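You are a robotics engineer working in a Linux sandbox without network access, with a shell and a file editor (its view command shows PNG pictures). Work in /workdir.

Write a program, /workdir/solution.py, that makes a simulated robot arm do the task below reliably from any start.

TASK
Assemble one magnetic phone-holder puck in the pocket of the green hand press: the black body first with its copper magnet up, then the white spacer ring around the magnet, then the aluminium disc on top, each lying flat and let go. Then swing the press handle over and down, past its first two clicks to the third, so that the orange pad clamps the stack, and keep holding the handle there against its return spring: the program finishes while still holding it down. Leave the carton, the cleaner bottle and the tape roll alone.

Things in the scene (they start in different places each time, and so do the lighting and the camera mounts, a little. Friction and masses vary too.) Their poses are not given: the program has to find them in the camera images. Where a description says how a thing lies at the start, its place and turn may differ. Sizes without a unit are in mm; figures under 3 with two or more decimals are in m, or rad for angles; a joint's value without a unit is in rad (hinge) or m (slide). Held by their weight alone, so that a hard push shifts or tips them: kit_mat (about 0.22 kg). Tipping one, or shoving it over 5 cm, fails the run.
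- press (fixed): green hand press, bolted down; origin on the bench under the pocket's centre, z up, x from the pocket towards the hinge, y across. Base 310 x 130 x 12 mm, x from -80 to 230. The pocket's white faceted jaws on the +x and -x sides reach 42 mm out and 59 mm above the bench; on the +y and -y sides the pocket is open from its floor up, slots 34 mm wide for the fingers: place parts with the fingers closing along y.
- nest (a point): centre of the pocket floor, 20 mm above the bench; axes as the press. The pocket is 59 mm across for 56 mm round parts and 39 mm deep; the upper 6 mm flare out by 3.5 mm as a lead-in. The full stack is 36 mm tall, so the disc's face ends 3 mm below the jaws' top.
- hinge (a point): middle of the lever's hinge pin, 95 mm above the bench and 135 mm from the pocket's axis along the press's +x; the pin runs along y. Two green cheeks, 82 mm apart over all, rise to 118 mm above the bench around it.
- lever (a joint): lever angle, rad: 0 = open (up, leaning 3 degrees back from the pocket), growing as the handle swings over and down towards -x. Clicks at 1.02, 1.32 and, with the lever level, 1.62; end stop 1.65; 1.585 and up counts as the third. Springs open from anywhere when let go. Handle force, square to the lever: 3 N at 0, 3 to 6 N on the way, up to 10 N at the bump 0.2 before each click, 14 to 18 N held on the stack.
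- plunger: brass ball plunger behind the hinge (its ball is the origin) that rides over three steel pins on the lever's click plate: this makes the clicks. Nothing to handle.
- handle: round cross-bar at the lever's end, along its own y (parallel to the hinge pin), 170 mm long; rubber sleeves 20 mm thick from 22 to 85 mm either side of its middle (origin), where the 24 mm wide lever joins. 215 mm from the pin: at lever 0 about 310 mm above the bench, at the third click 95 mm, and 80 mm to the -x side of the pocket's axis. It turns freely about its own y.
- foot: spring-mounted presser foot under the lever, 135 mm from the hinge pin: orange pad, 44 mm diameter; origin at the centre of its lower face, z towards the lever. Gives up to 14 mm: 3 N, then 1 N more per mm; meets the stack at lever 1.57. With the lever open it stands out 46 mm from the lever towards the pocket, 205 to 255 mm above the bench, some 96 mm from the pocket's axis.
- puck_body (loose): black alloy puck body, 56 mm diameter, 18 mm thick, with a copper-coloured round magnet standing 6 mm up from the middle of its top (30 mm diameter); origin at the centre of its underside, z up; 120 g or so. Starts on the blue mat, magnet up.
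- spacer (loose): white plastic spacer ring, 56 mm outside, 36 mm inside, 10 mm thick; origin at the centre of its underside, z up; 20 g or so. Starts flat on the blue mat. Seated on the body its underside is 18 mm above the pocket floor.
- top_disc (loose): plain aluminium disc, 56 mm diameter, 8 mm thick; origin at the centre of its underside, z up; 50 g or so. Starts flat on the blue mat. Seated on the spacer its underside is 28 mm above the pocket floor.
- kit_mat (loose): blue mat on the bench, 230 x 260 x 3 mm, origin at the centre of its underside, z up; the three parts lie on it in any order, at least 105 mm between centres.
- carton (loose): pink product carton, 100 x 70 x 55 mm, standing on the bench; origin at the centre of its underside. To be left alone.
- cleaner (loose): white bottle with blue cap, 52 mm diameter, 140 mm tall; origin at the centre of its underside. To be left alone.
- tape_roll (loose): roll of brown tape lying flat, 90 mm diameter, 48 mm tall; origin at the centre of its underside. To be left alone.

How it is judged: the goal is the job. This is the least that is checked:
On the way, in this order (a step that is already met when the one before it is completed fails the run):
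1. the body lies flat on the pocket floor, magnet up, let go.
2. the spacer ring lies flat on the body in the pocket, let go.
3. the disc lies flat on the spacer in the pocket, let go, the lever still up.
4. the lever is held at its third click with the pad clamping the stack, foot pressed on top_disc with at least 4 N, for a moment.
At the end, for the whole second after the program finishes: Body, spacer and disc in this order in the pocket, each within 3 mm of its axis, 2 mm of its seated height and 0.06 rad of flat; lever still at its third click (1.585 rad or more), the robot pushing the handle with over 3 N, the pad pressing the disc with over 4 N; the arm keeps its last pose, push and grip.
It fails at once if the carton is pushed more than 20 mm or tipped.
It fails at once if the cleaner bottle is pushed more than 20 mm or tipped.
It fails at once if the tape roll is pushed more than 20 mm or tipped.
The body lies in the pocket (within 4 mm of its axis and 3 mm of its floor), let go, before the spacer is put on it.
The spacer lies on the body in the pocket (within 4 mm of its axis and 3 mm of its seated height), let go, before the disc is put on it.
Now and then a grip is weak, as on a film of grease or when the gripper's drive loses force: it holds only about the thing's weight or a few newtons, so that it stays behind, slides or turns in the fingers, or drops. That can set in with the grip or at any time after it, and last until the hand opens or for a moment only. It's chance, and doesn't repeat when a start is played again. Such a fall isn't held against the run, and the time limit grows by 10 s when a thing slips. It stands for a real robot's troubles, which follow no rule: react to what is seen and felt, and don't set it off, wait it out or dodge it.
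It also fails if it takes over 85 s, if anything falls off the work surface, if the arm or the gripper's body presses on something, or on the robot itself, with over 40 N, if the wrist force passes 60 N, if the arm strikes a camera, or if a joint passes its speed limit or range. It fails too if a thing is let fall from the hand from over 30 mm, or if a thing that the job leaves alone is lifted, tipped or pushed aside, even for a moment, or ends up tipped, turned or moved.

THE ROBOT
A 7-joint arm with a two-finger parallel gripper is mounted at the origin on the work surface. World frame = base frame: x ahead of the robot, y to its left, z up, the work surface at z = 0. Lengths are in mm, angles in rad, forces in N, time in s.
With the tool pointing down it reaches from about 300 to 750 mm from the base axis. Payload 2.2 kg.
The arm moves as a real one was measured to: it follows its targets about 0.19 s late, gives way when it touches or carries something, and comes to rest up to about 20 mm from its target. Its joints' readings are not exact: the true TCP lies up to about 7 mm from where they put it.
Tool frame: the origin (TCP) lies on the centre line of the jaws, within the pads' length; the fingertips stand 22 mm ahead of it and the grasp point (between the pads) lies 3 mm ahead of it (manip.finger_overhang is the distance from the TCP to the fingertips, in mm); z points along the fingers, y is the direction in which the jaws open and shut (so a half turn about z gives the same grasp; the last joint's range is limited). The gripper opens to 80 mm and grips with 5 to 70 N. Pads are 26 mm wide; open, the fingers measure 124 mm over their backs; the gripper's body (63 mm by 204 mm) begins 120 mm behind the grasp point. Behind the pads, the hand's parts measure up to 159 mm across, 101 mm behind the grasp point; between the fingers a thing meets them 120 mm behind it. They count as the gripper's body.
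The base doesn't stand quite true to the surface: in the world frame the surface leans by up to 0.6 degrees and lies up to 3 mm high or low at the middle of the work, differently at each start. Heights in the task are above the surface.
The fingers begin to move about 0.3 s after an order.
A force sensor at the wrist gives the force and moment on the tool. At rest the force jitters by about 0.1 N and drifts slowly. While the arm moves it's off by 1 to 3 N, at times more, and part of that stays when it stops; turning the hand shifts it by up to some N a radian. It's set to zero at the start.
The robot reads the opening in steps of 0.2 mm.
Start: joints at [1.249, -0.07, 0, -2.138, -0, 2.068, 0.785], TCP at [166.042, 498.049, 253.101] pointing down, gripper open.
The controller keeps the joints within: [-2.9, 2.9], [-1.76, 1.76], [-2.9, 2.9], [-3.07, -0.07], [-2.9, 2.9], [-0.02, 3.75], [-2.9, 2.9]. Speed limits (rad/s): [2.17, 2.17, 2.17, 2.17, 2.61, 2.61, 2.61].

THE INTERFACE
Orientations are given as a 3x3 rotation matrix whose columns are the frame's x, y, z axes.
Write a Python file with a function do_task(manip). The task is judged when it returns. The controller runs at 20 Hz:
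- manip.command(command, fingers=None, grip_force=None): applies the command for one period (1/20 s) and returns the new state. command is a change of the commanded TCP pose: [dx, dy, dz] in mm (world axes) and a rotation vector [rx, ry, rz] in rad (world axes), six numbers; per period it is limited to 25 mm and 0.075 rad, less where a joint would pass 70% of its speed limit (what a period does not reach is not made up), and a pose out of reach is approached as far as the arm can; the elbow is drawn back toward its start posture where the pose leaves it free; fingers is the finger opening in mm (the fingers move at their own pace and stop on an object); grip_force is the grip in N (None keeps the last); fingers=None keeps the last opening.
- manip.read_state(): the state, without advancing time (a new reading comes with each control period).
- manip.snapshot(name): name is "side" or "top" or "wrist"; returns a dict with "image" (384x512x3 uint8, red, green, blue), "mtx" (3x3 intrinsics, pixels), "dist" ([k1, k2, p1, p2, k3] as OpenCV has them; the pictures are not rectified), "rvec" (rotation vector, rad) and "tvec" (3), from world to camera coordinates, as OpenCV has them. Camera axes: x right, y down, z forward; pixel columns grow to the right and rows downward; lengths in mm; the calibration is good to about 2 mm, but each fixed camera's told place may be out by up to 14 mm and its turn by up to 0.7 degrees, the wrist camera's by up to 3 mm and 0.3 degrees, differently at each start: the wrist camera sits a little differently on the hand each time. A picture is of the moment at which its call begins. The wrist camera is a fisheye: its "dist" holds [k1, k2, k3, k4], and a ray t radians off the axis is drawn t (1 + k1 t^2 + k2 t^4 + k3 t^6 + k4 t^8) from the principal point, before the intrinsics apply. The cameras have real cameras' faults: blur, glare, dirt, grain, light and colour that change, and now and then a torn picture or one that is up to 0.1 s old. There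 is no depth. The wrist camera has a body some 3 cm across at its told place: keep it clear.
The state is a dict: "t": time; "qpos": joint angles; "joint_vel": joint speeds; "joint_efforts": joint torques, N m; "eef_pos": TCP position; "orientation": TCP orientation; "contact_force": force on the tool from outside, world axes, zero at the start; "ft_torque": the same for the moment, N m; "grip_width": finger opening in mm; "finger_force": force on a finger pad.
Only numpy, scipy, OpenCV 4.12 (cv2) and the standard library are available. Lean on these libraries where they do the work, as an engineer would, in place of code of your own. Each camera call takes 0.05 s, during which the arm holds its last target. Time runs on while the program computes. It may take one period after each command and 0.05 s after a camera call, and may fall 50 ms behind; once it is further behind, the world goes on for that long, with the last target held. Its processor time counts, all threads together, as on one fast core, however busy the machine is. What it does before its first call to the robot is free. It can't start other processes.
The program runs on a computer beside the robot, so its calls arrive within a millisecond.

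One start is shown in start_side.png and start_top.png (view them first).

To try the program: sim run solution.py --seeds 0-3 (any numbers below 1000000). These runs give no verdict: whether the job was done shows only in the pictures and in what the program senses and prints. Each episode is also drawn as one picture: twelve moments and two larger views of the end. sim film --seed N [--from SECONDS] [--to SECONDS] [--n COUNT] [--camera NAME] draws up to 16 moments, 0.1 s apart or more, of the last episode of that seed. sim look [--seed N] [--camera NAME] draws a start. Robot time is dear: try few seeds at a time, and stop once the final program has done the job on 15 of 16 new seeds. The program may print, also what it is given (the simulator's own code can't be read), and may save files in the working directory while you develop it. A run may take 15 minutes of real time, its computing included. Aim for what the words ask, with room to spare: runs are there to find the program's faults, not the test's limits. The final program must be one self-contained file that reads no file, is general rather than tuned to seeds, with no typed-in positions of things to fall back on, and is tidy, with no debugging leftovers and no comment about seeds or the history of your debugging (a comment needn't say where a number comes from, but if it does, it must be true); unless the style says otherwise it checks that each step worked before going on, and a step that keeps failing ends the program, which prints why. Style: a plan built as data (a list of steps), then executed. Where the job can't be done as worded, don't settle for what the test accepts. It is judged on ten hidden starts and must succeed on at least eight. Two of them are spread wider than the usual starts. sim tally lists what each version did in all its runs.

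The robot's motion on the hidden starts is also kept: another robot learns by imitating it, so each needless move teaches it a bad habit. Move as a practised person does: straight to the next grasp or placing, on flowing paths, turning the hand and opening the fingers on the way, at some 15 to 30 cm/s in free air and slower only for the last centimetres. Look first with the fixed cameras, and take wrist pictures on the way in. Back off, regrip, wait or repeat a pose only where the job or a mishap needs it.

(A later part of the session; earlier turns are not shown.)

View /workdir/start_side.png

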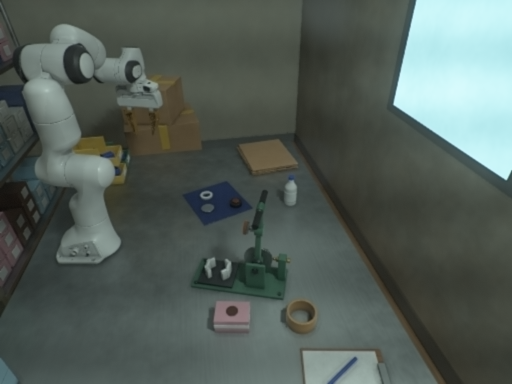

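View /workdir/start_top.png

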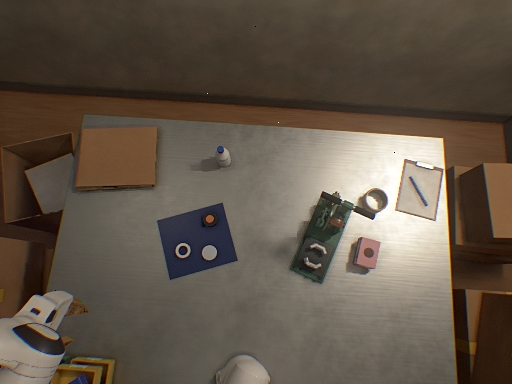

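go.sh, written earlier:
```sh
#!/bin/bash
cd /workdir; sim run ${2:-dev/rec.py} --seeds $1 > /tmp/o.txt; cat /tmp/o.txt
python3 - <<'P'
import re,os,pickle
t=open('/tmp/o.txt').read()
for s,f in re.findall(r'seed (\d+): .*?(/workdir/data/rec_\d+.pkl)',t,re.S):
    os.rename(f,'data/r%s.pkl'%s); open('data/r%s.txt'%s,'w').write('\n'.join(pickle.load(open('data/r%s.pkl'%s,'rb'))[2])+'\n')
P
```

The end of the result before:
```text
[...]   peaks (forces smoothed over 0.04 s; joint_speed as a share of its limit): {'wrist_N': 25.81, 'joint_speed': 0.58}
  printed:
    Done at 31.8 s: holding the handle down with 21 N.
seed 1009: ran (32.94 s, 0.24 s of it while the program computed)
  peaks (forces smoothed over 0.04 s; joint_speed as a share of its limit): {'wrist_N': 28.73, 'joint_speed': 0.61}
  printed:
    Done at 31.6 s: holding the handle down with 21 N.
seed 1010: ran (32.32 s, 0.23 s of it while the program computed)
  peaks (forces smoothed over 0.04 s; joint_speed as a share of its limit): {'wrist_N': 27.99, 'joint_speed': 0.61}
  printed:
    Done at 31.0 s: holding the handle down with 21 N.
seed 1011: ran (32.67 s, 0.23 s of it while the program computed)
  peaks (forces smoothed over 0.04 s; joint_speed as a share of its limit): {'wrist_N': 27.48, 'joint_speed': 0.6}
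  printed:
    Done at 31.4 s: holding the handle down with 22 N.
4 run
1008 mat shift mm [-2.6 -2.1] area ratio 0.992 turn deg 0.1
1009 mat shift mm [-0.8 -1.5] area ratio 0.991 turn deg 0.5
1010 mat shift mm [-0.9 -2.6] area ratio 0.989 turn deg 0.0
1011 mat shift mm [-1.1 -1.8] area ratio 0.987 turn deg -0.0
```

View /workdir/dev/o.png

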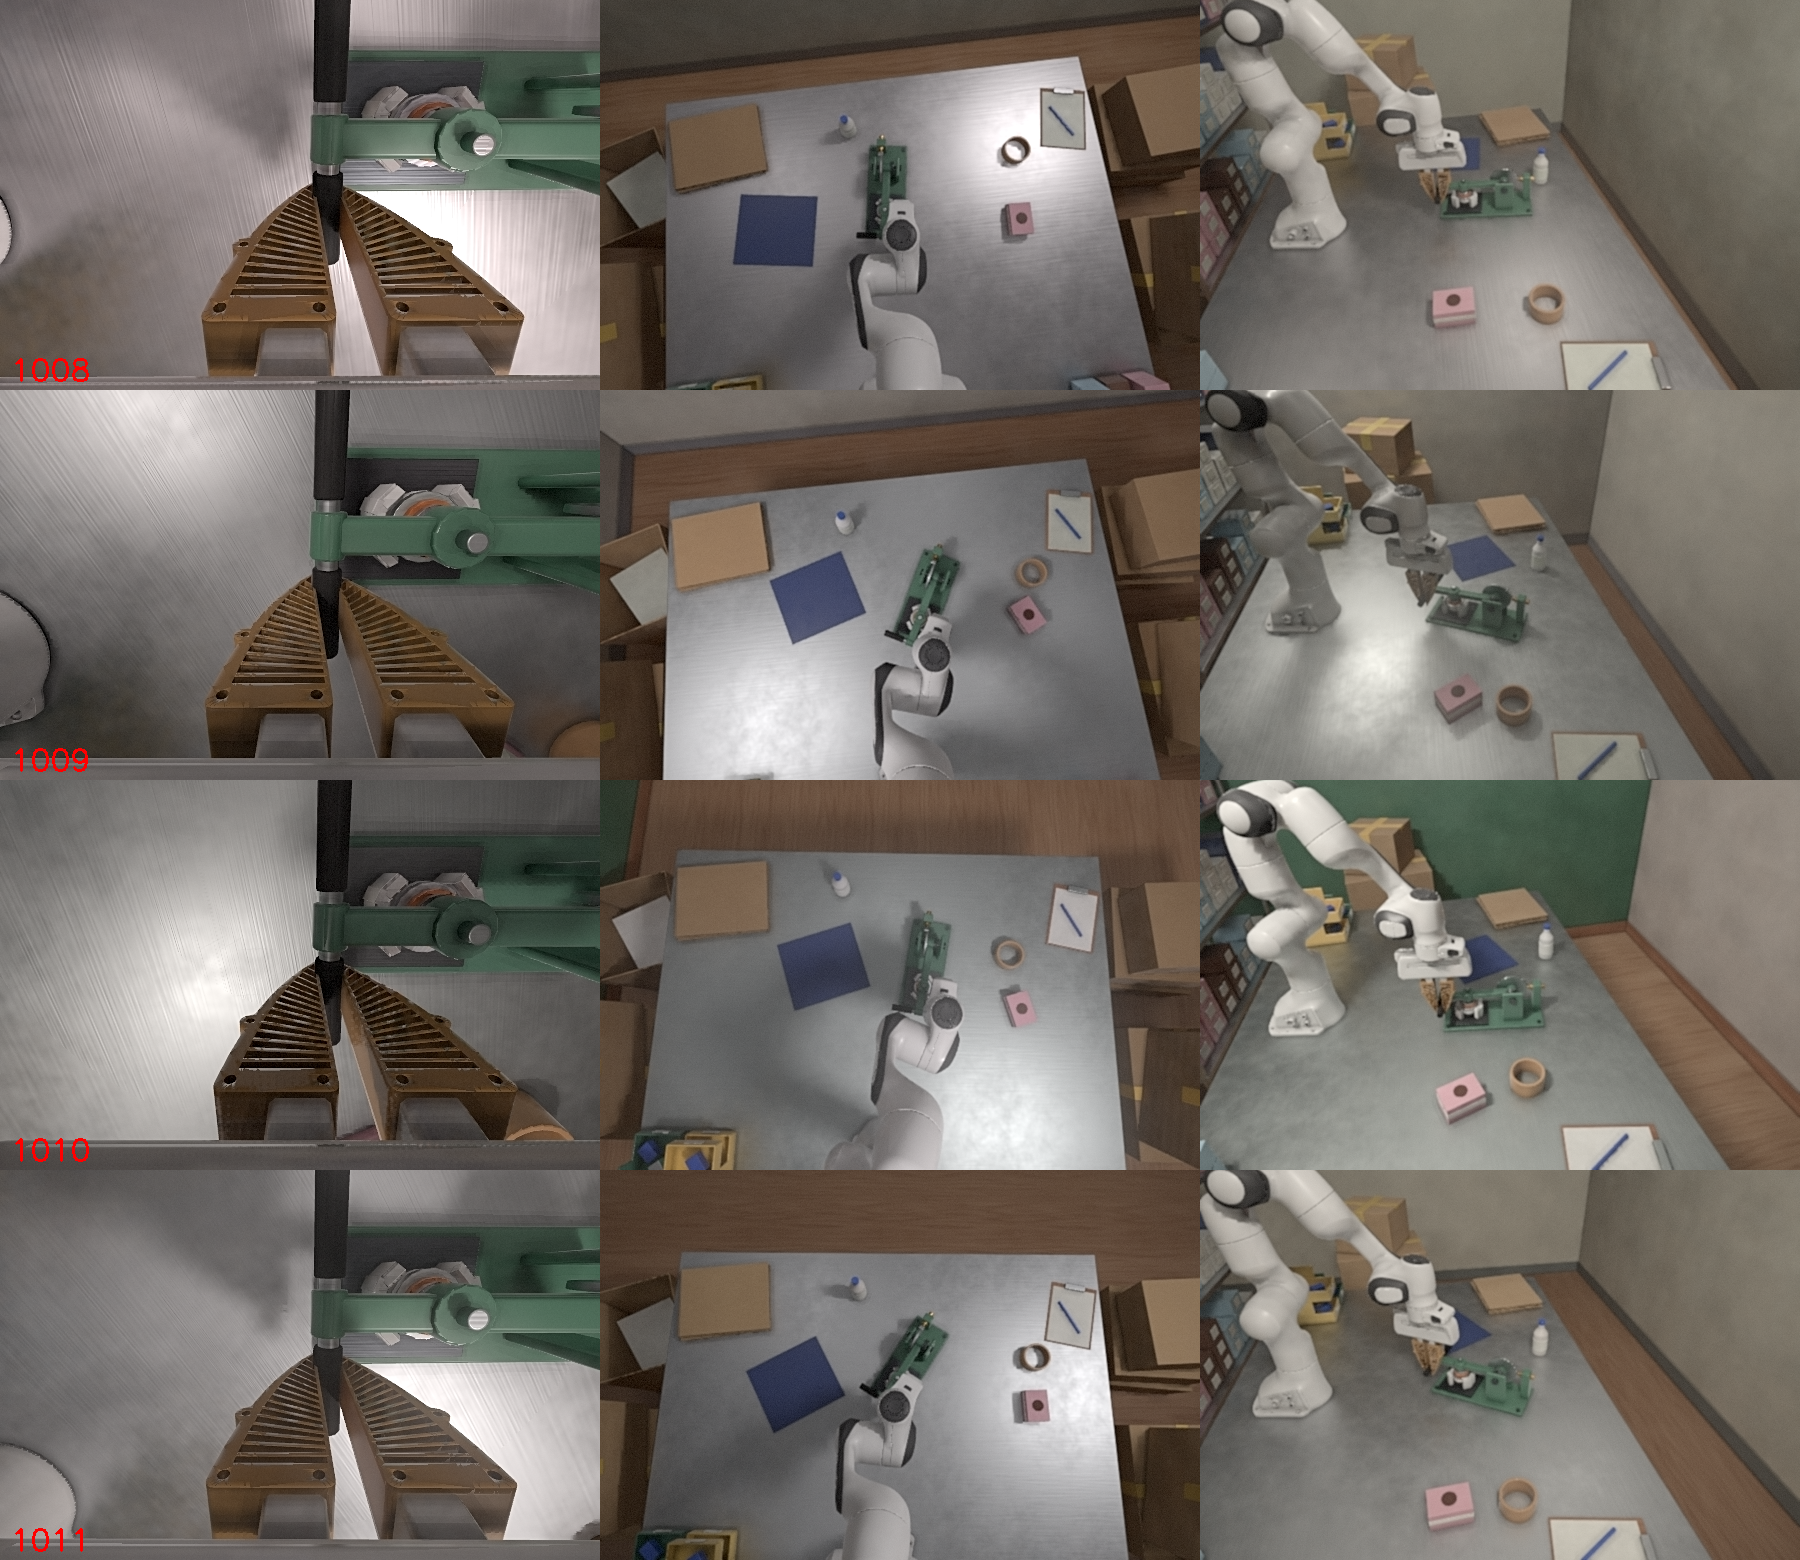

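```bash
cd /workdir && sim run solution.py --seeds 1012-1015 | grep -v drawn; python3 dev/sheet.py 1012 1013 1014 1015; python3 dev/moved.py 1012 1013 1014 1015
```

View /workdir/dev/o.png

```text
seed 1012: ran (32.82 s, 0.22 s of it while the program computed)
  peaks (forces smoothed over 0.04 s; joint_speed as a share of its limit): {'wrist_N': 26.64, 'joint_speed': 0.6}
  printed:
    Done at 31.5 s: holding the handle down with 21 N.
seed 1013: ran (35.08 s, 0.23 s of it while the program computed)
  peaks (forces smoothed over 0.04 s; joint_speed as a share of its limit): {'wrist_N': 20.34, 'joint_speed': 0.59}
  printed:
    14.0 s, seat the spacer: the grip went weak
    Done at 33.8 s: holding the handle down with 21 N.
seed 1014: ran (34.43 s, 0.23 s of it while the program computed)
  peaks (forces smoothed over 0.04 s; joint_speed as a share of its limit): {'wrist_N': 28.5, 'joint_speed': 0.59}
  printed:
    Done at 33.1 s: holding the handle down with 22 N.
seed 1015: ran (31.82 s, 0.22 s of it while the program computed)
  peaks (forces smoothed over 0.04 s; joint_speed as a share of its limit): {'wrist_N': 27.56, 'joint_speed': 0.6}
  printed:
    Done at 30.5 s: holding the handle down with 21 N.
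4 run
1012 mat shift mm [-0.6 -0.2] area ratio 0.975 turn deg -0.1
1013 mat shift mm [-1.9  0.9] area ratio 0.978 turn deg -0.2
1014 mat shift mm [-0.3 -1.6] area ratio 0.998 turn deg -0.1
1015 mat shift mm [-0.4 -1.7] area ratio 0.988 turn deg 0.1
```

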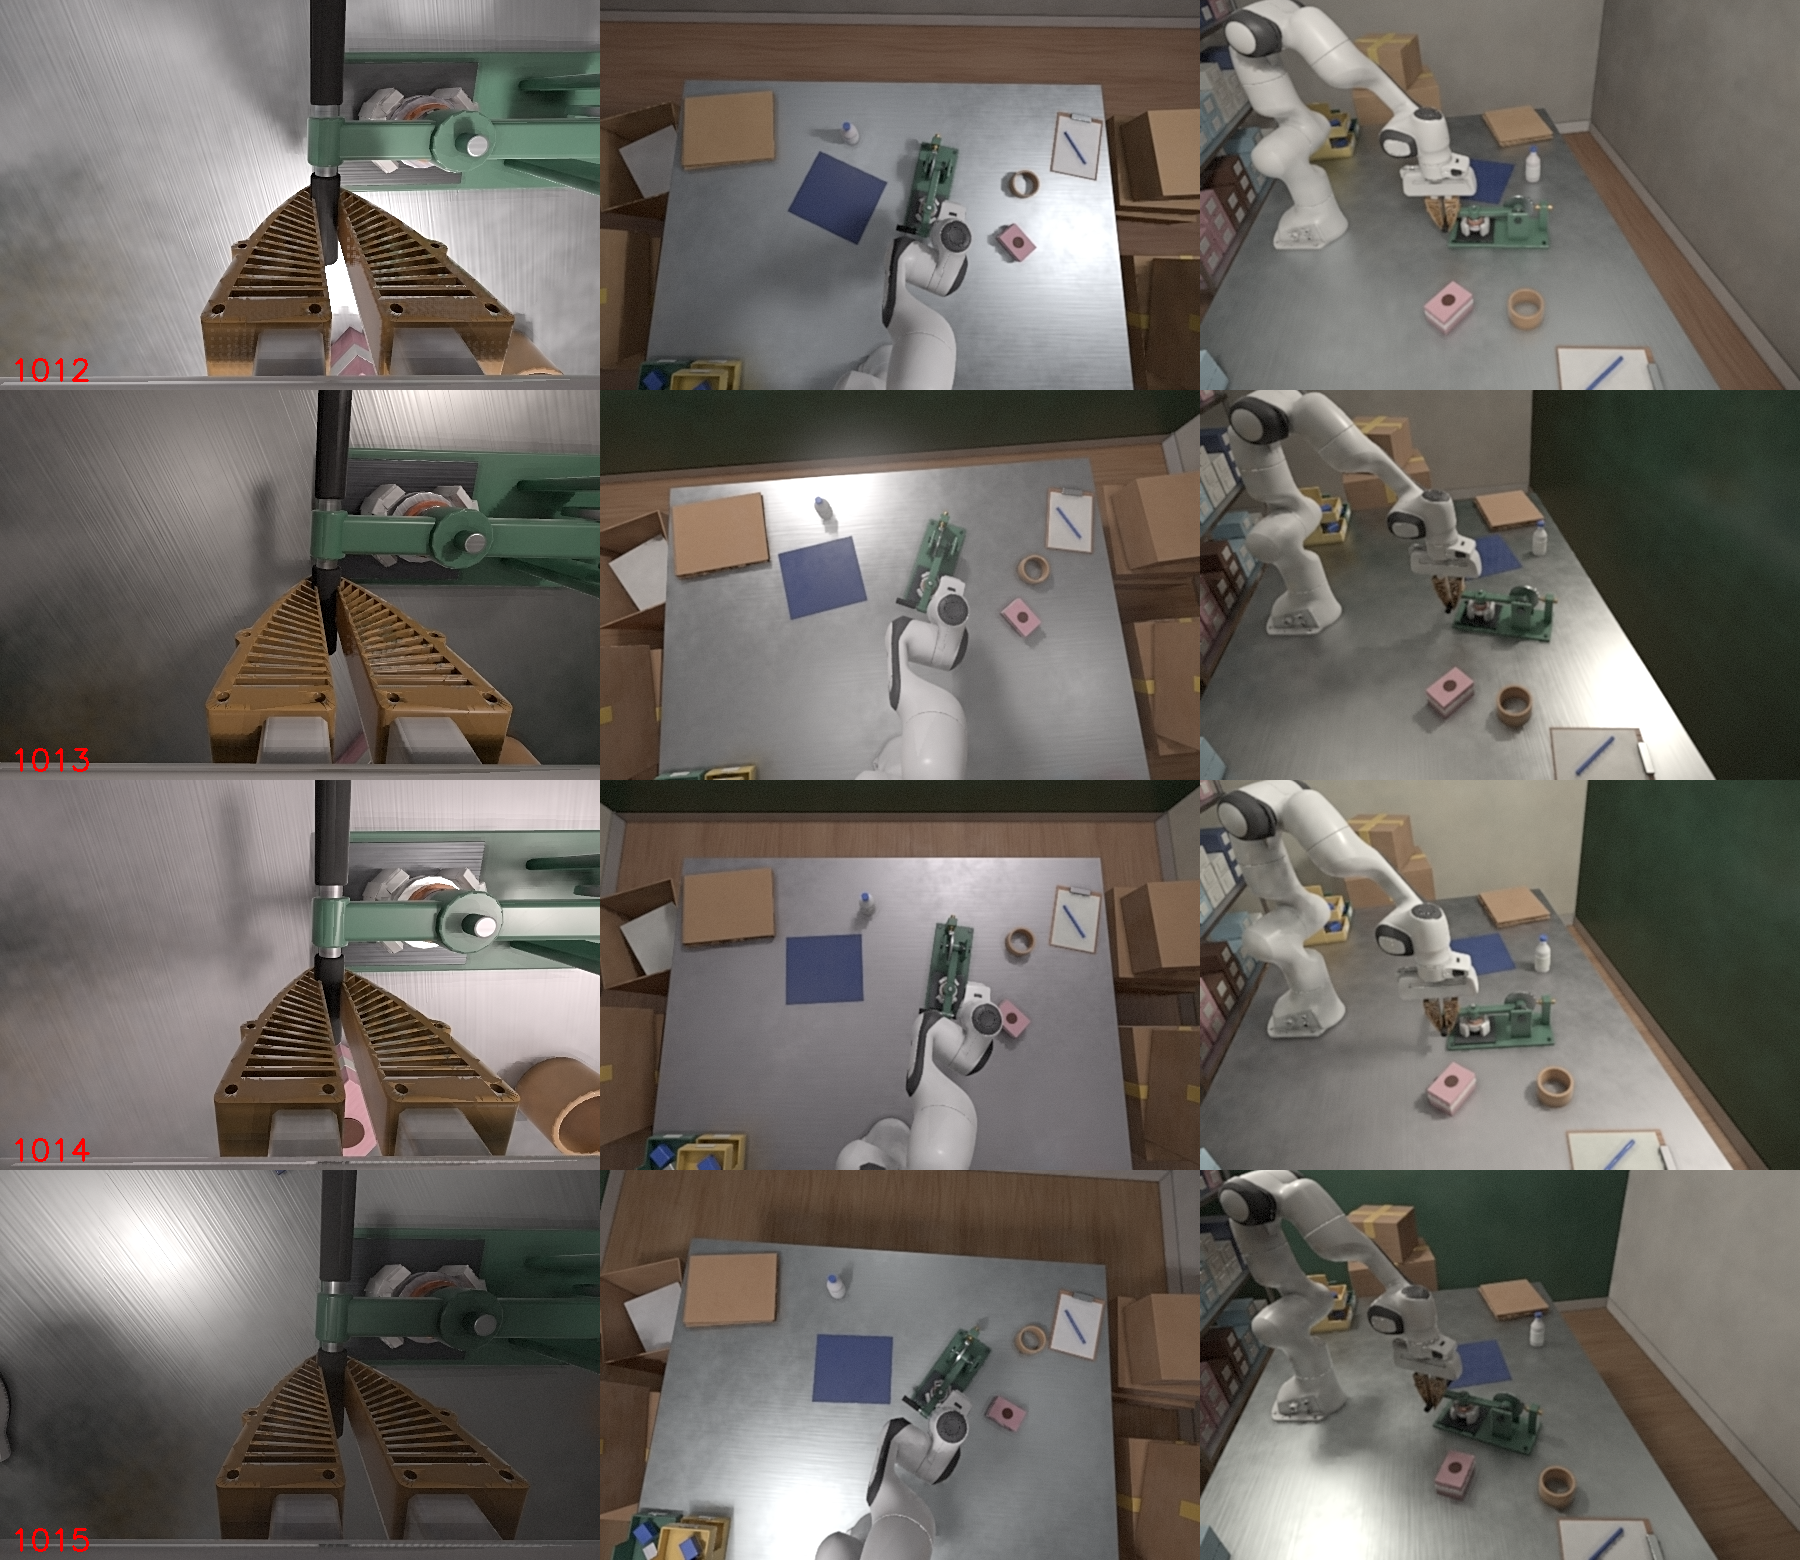

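```bash
cd /workdir && sim run solution.py --seeds 1016-1019 | grep -v drawn; python3 dev/sheet.py 1016 1017 1018 1019; python3 dev/moved.py 1016 1017 1018 1019; sim tally; md5sum solution.py
```

View /workdir/dev/o.png

```text
seed 1016: ran (32.63 s, 0.23 s of it while the program computed)
  peaks (forces smoothed over 0.04 s; joint_speed as a share of its limit): {'wrist_N': 26.35, 'joint_speed': 0.6}
  printed:
    Done at 31.3 s: holding the handle down with 21 N.
seed 1017: ran (30.92 s, 0.23 s of it while the program computed)
  peaks (forces smoothed over 0.04 s; joint_speed as a share of its limit): {'wrist_N': 27.08, 'joint_speed': 0.6}
  printed:
    Done at 29.6 s: holding the handle down with 20 N.
seed 1018: ran (37.03 s, 0.23 s of it while the program computed)
  peaks (forces smoothed over 0.04 s; joint_speed as a share of its limit): {'wrist_N': 24.39, 'joint_speed': 0.58}
  printed:
    5.1 s, seat the body: the body slipped out of the fingers
    Done at 35.7 s: holding the handle down with 21 N.
seed 1019: ran (25.57 s, 0.23 s of it while the program computed)
  peaks (forces smoothed over 0.04 s; joint_speed as a share of its limit): {'wrist_N': 7.58, 'joint_speed': 0.6}
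  printed:
    9.0 s, seat the body: the body does not show on top of the stack
    12.9 s, locate the body: the body is in the pocket, but not magnet up
    16.7 s, locate the body: the body is in the pocket, but not magnet up
    20.5 s, locate the body: the body is in the pocket, but not magnet up
    24.2 s, locate the body: the body is in the pocket, but not magnet up
    Giving up: could not locate the body in 4 tries.
4 run
1016 mat shift mm [22.4 14. ] area ratio 0.683 turn deg 1.5
1017 mat shift mm [-0.8 -3.2] area ratio 0.995 turn deg -0.2
1018 mat shift mm [-1.9 -1.8] area ratio 0.993 turn deg 0.3
1019 mat shift mm [ 0.  -0.1] area ratio 1.001 turn deg 0.4
version 1, dev/snap.py: 1 runs, on seeds 0; peak wrist force 0 N, highest fall 0 mm, largest shift of a thing to be left alone 0 mm
version 2, dev/snap.py: 16 runs, on seeds 0-15; peak wrist force 0 N, highest fall 0 mm, largest shift of a thing to be left alone 0 mm
version 3, dev/exp1.py: 1 runs, on seeds 0; peak wrist force 1 N, highest fall 0 mm, largest shift of a thing to be left alone 0 mm
version 4, dev/rec.py: 1 runs, on seeds 0; peak wrist force 11 N, highest fall 8 mm, largest shift of a thing to be left alone 4 mm
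version 5, dev/rec.py: 6 runs, on seeds 0-1; peak wrist force 31 N, highest fall 0 mm, largest shift of a thing to be left alone 14 mm
version 6, dev/rec.py: 8 runs, on seeds 2-7; peak wrist force 36 N, highest fall 4 mm, largest shift of a thing to be left alone 4 mm
version 7, dev/inj.py: 4 runs, on seeds 8-11; peak wrist force 28 N, highest fall 66 mm, largest shift of a thing to be left alone 3 mm
version 8, dev/rec.py: 3 runs, on seeds 124,135,1002; peak wrist force 29 N, highest fall 0 mm, largest shift of a thing to be left alone 4 mm
version 9, dev/inj.py: 3 runs, on seeds 111,175,178; peak wrist force 28 N, highest fall 48 mm, largest shift of a thing to be left alone 3 mm
version 10, solution.py: 4 runs, on seeds 1000-1003; peak wrist force 29 N, highest fall 0 mm, largest shift of a thing to be left alone 7 mm
version 11, solution.py as it stands: 16 runs, on seeds 1004-1019; peak wrist force 29 N, highest fall 0 mm, largest shift of a thing to be left alone 3 mm
7b53ff7ed6bff3a9f9f928d59595bb73  solution.py
```

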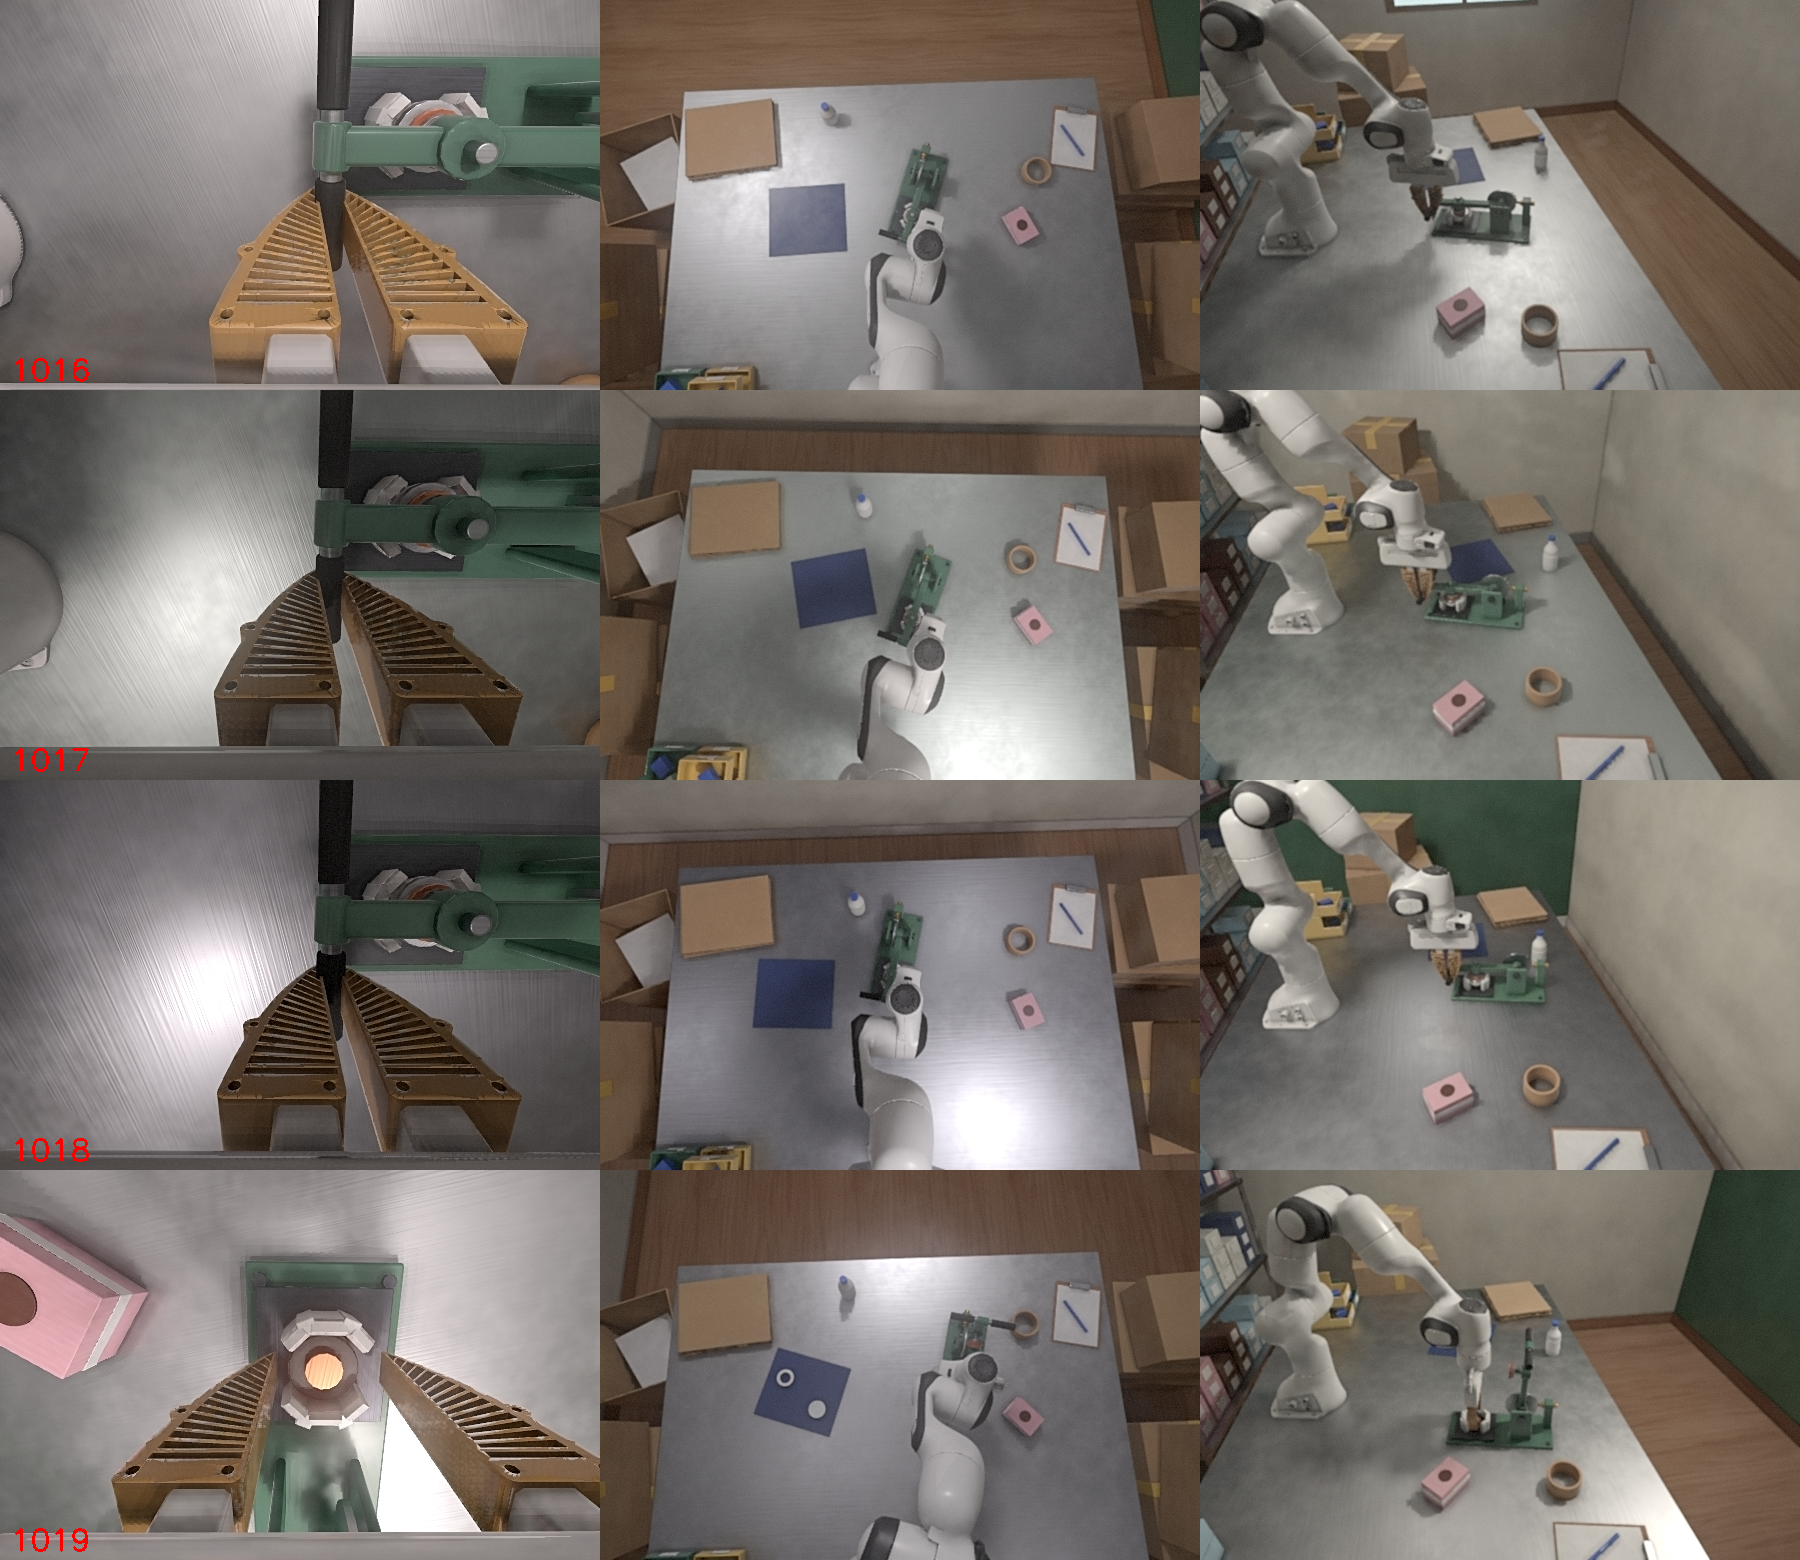

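```bash
cd /workdir && sim film --seed 1019 --camera wrist --from 9.0 --to 12.9 --n 4 | tee /tmp/f; cp $(grep -o '/workdir.*png' /tmp/f) dev/o.png; python3 -c "
import cv2,numpy as np
im=cv2.imread('dev/o.png'); print(im.shape); h,w=im.shape[:2]"
```

View /workdir/dev/o.png

```text
picture: /workdir/pics/part_61_1019.png
(900, 1200, 3)
```

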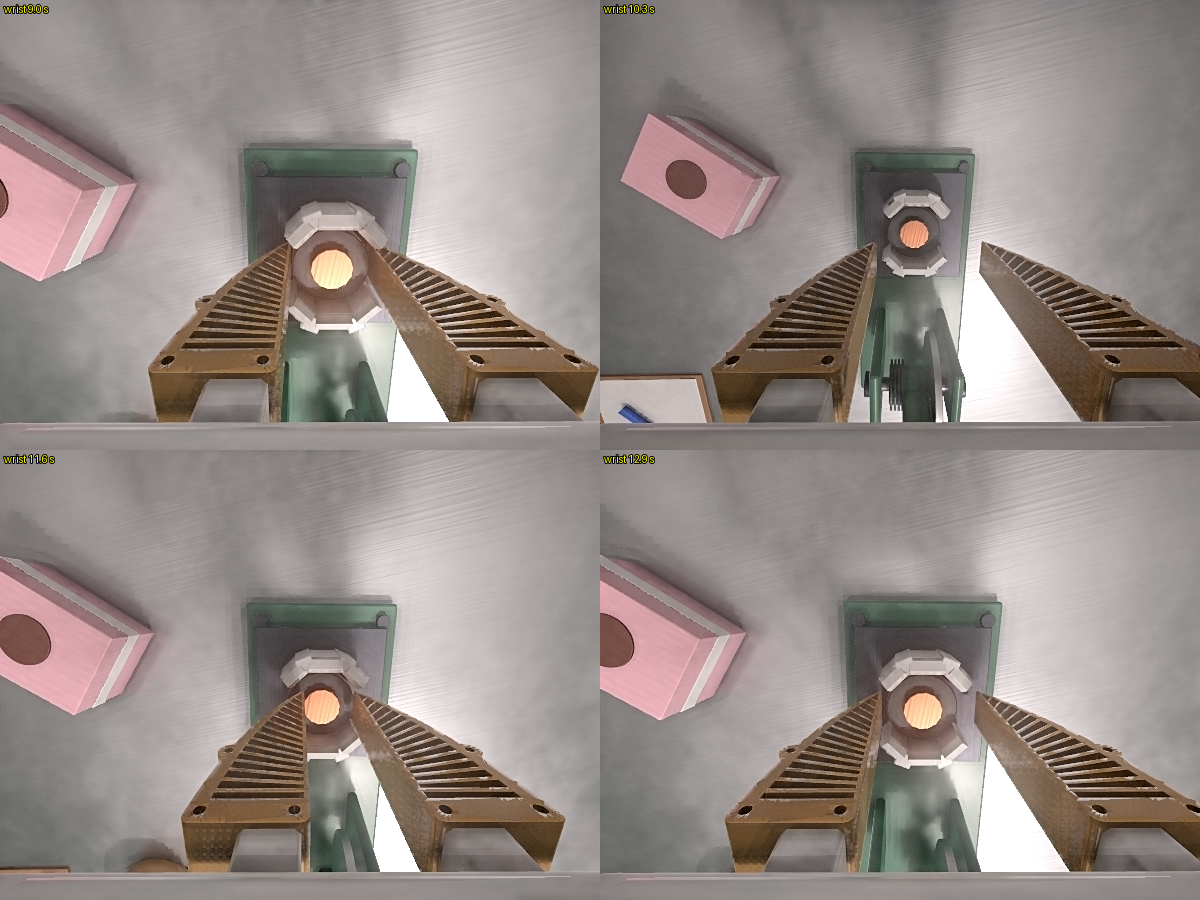

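```bash
cd /workdir && cp solution.py dev/solution_v11.py && PYTHONPATH=dev python3 - <<'E'
from ed import *
rep('''        if top_of_stack(arm.look(), self.press) is not part:
            self.lost.add(part.name)
            raise Mishap(f"the {part.name} does not show on top of the stack")
''','')
rep('''    """The uppermost part in the pocket, told by colour; an empty pocket passes for the disc."""
''','''    """The uppermost part in the pocket by its colour, or None in glare. No part passes for the disc."""
''')
rep("or None in glare. No part passes for the disc.","or None in glare; an empty one passes for the disc.")
rep('''    if (middle - jaw) @ [1, 0, -1] < 0.35:''','''    if middle[0] > np.log(230):  # overexposed
        return None
    if (middle - jaw) @ [1, 0, -1] < 0.35:''')
rep('''        shows = top_of_stack(arm.look(), self.press) is part
''','''        shows = top_of_stack(arm.look(), self.press) in (part, None)
''')
save()
E
grep -n "in (part, None)" solution.py; grep -n "^Part = " solution.py
```

```text
904:        shows = top_of_stack(arm.look(), self.press) in (part, None)
118:Part = namedtuple("Part", "name seat height edges rings")
```

```bash
cd /workdir && awk 'length>120{print NR": "length}' solution.py; echo '{"body":[6,-5],"spacer":[6,2]}' > dev/fault.json; dev/go.sh 1019 dev/inj.py | cut -c1-200; sed -i "s/S.top_of_stack(P,press).name.ljust(7)/getattr(S.top_of_stack(P,press),'name','glare').ljust(7),np.exp(mid).round()-12/" dev/stack2.py; python3 dev/stack2.py 1019 | cut -c1-110; python3 dev/stack.py 1019
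```

View /workdir/dev/o3.png

```text
seed 1019: ran (26.12 s, 0.12 s of it while the program computed)
  peaks (forces smoothed over 0.04 s; joint_speed as a share of its limit): {'wrist_N': 8.13, 'joint_speed': 0.6}
  printed:
    4.92 4.9 s, seat the body: the grip went weak
    INJECT body 8.68
    9.38 9.4 s, seat the body: the body slipped out of the fingers
    13.22 13.2 s, locate the body: the body is in the pocket, but not magnet up
    17.07 17.1 s, locate the body: the body is in the pocket, but not magnet up
    20.93 20.9 s, locate the body: the body is in the pocket, but not magnet up
    24.77 24.8 s, locate the body: the body is in the pocket, but not magnet up
    24.77 Giving up: could not locate the body in 4 tries.
    /workdir/data/rec_1799231044285.pkl
seed 1019 drawn, picture: /workdir/pics/film_64_1019.png
1 run
1019 10.4 z139 body    [179. 119.  79.] copper 0.74 old -0.57 ring-mid [-1.85 -1.44 -1.02] front-mid [-1.59 -1
1019 13.2 z66 disc    [189. 180. 142.] copper 0.25 old 0.03 ring-mid [-1.08 -1.09 -0.88] front-mid [-1.32 -1.2
1019 14.2 z137 body    [179. 118.  79.] copper 0.73 old -0.57 ring-mid [-1.79 -1.39 -1.01] front-mid [-1.56 -1
1019 17.1 z66 disc    [189. 176. 134.] copper 0.31 old 0.00 ring-mid [-1.11 -1.12 -0.88] front-mid [-1.33 -1.2
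1019 18.1 z137 body    [180. 122.  82.] copper 0.71 old -0.60 ring-mid [-1.83 -1.46 -1.09] front-mid [-1.5  -1
1019 20.9 z66 disc    [189. 175. 132.] copper 0.32 old -0.04 ring-mid [-1.11 -1.16 -0.93] front-mid [-1.36 -1.
1019 21.9 z137 body    [182. 125.  84.] copper 0.70 old -0.52 ring-mid [-1.82 -1.45 -1.06] front-mid [-1.46 -1
1019 24.8 z66 disc    [189. 180. 144.] copper 0.25 old 0.05 ring-mid [-1.03 -1.04 -0.88] front-mid [-1.27 -1.2
1019 min q7 -2.6550392265054907 min q4 -2.3364523107806496
```

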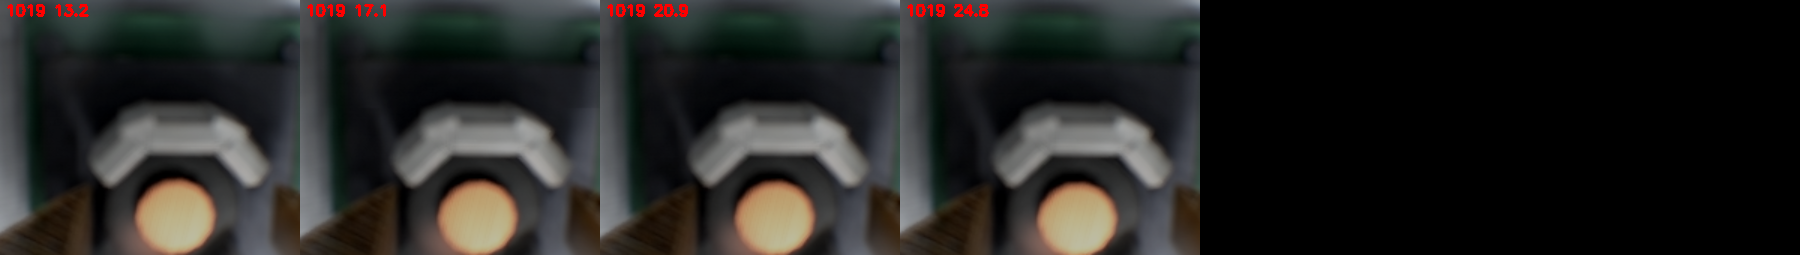

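```bash
cd /workdir && PYTHONPATH=dev python3 - <<'E'
from ed import *
between('''    if middle[0] > np.log(230):''','''    return SPACER if ring''','''    if (middle - jaw) @ [1, 0, -1] < 0.45:  # no copper, unless glare has bleached it as light as the jaw
        return None if middle.mean() > jaw.mean() - 0.15 else DISC
''')
rep("top_of_stack(picture, self.press) is part","top_of_stack(picture, self.press) in (part, None)")
save()
E
sed -i "s/'old %.2f'%(ring.mean()-(jaw.mean()+plate.mean())\/2)/'light %.2f'%(middle:=mid-jaw).mean()/" dev/stack2.py; python3 dev/stack2.py 1019 1002 111 175 178 135 124 2 3 4 5 6 7 8 9 10 11 | sed 's/ring-mid.*//' | sort -k4,4 -s | column -c 200
```

```text
bash: column: command not found
```

```bash
cd /workdir && python3 dev/stack2.py 1019 1002 111 175 178 135 124 2 3 4 5 6 7 8 9 10 11 | sed 's/ring-mid.*//' | sort -k4,4 -s | paste - -
```

```text
1019 10.4 z139 body    [179. 119.  79.] copper 0.74 light 0.03 	1019 14.2 z137 body    [179. 118.  79.] copper 0.73 light 0.01 
1019 18.1 z137 body    [180. 122.  82.] copper 0.71 light 0.03 	1019 21.9 z137 body    [182. 125.  84.] copper 0.70 light 0.07 
1002 9.4 z48 body    [189. 148.  98.] copper 0.50 light 0.05 	111 19.8 z48 body    [42.  8.  0.] copper 1.45 light -1.59 
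175 9.0 z47 body    [133.  75.  39.] copper 0.94 light 0.18 	175 16.8 z134 body    [89. 44. 17.] copper 1.14 light -0.69 
178 9.4 z50 body    [74. 29. 12.] copper 1.25 light 0.27 	135 9.6 z47 body    [44. 14.  3.] copper 1.22 light -1.57 
124 8.8 z45 body    [47. 17.  2.] copper 1.37 light -1.00 	2 9.7 z48 body    [29.  3.  0.] copper 1.02 light -1.61 
3 8.9 z40 body    [71. 26.  9.] copper 1.25 light 0.07 	4 8.6 z49 body    [109.  56.  26.] copper 1.09 light -0.84 
5 9.2 z43 body    [82. 33. 12.] copper 1.28 light -1.08 	6 9.0 z48 body    [109.  57.  31.] copper 1.01 light -0.89 
7 8.5 z47 body    [153.  98.  69.] copper 0.89 light 0.35 	8 12.6 z46 body    [54. 16.  2.] copper 1.53 light -1.28 
9 13.1 z48 body    [60. 24.  9.] copper 1.15 light -1.10 	10 59.5 z133 body    [81. 60. 43.] copper 0.50 light -1.00 
111 36.3 z75 disc    [58. 52. 58.] copper -0.05 light -0.57 	124 25.6 z74 disc    [52. 49. 51.] copper -0.06 light -0.20 
2 28.9 z71 disc    [52. 49. 41.] copper 0.02 light -0.52 	3 26.5 z69 disc    [35. 33. 33.] copper -0.02 light -0.17 
5 26.8 z70 disc    [88. 84. 82.] copper -0.03 light -0.35 	6 25.7 z77 disc    [112. 110. 110.] copper -0.01 light -0.28 
9 36.4 z75 disc    [66. 60. 59.] copper 0.02 light -0.44 	10 6.8 z153 disc    [23. 20. 18.] copper 0.13 light -1.81 
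10 11.7 z193 disc    [36. 33. 33.] copper 0.06 light -1.46 	10 24.7 z138 disc    [36. 33. 33.] copper 0.06 light -1.46 
10 50.0 z46 disc    [31. 26. 25.] copper 0.15 light -1.63 	10 58.9 z136 disc    [35. 33. 32.] copper 0.05 light -1.47 
10 66.6 z137 disc    [24. 21. 20.] copper 0.11 light -1.77 	10 77.3 z137 disc    [23. 20. 20.] copper 0.09 light -1.79 
11 6.6 z145 disc    [4. 5. 2.] copper 0.09 light -1.85 	1019 13.2 z66 glare   [189. 180. 142.] copper 0.25 light 0.26 
1019 17.1 z66 glare   [189. 176. 134.] copper 0.31 light 0.18 	1019 20.9 z66 glare   [189. 175. 132.] copper 0.32 light 0.18 
1019 24.8 z66 glare   [189. 180. 144.] copper 0.25 light 0.25 	1002 27.4 z76 glare   [189. 189. 188.] copper -0.12 light 0.53 
175 30.6 z94 glare   [163. 164. 153.] copper -0.08 light 0.93 	175 31.7 z138 glare   [129. 129. 118.] copper -0.06 light 0.57 
175 34.5 z85 glare   [143. 145. 131.] copper -0.05 light 0.79 	178 37.4 z74 glare   [89. 88. 92.] copper -0.05 light 1.04 
135 33.2 z75 glare   [107. 107. 103.] copper -0.02 light 0.02 	4 25.0 z77 glare   [140. 136. 130.] copper 0.00 light -0.07 
7 25.7 z75 glare   [164. 177. 180.] copper 0.10 light 0.85 	8 35.8 z74 glare   [102. 101.  99.] copper -0.03 light 0.06 
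11 17.7 z146 glare   [90. 91. 81.] copper 0.07 light -0.05 	1002 18.8 z65 spacer  [189. 145.  95.] copper 0.52 light 0.14 
111 28.7 z67 spacer  [40.  6.  0.] copper 1.41 light -1.66 	175 23.7 z65 spacer  [112.  59.  29.] copper 0.98 light 0.03 
178 28.8 z64 spacer  [73. 28. 10.] copper 1.32 light 0.23 	135 20.8 z66 spacer  [47. 17.  6.] copper 1.17 light -1.57 
135 21.7 z135 spacer  [74. 35. 19.] copper 0.97 light -0.96 	135 24.5 z76 spacer  [66. 30. 16.] copper 0.98 light -0.99 
124 17.1 z64 spacer  [38. 11.  0.] copper 1.37 light -1.20 	2 20.3 z62 spacer  [26.  2.  0.] copper 0.95 light -1.68 
3 17.9 z59 spacer  [54. 16.  2.] copper 1.51 light -0.57 	4 16.8 z68 spacer  [112.  57.  27.] copper 1.09 light -0.82 
5 18.5 z61 spacer  [75. 29.  9.] copper 1.33 light -1.18 	6 18.0 z67 spacer  [98. 49. 26.] copper 1.04 light -1.01 
7 18.1 z66 spacer  [129.  82.  57.] copper 0.89 light 0.13 	8 19.5 z92 spacer  [40.  7.  0.] copper 1.40 light -1.53 
8 20.6 z139 spacer  [67. 24.  9.] copper 1.25 light -0.99 	9 20.0 z96 spacer  [47. 16.  2.] copper 1.39 light -1.40 
9 21.1 z139 spacer  [69. 30. 13.] copper 1.11 light -0.99 	11 18.8 z129 spacer  [74. 33. 14.] copper 1.16 light -0.85
```

```bash
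cd /workdir && dev/go.sh 1019 dev/inj.py | cut -c1-200; awk 'length>120{print NR": "length}' solution.py; diff dev/solution_v11.py solution.py
```

```text
seed 1019: ran (43.25 s, 0.15 s of it while the program computed)
  peaks (forces smoothed over 0.04 s; joint_speed as a share of its limit): {'wrist_N': 26.11, 'joint_speed': 0.6}
  printed:
    INJECT body 7.5
    8.20 8.2 s, seat the body: the body stuck 18 mm above its seat
    8.95 8.9 s, grip the body: the fingers shut to 25 mm, so not on the body
    INJECT spacer 20.95
    22.45 22.4 s, seat the spacer: the spacer was felt +8 mm from its seat
    41.95 Done at 42.0 s: holding the handle down with 22 N.
    /workdir/data/rec_1799231250598.pkl
seed 1019 drawn, picture: /workdir/pics/film_65_1019.png
1 run
297c297
<     """The uppermost part in the pocket, told by colour; an empty pocket passes for the disc."""
---
>     """The uppermost part in the pocket by its colour, or None in glare; an empty one passes for the disc."""
300,301c300,301
<     if (middle - jaw) @ [1, 0, -1] < 0.35:  # no copper
<         return DISC
---
>     if (middle - jaw) @ [1, 0, -1] < 0.45:  # no copper, unless glare has bleached it as light as the jaw
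>         return None if middle.mean() > jaw.mean() - 0.15 else DISC
697c697
<             in_pocket = at_pocket and top_of_stack(picture, self.press) is part
---
>             in_pocket = at_pocket and top_of_stack(picture, self.press) in (part, None)
862,864d861
<         if top_of_stack(arm.look(), self.press) is not part:
<             self.lost.add(part.name)
<             raise Mishap(f"the {part.name} does not show on top of the stack")
905c902
<         shows = top_of_stack(arm.look(), self.press) is part
---
>         shows = top_of_stack(arm.look(), self.press) in (part, None)
```

```bash
cd /workdir && python3 dev/show.py 1019 6 29; sim film --seed 1019 --camera wrist --from 7.4 --to 35 --n 12 | tee /tmp/f; cp $(grep -o '/workdir.*png' /tmp/f) dev/o3.png
```

View /workdir/dev/o.png

View /workdir/dev/o3.png

```text
picture: /workdir/pics/part_62_1019.png
```

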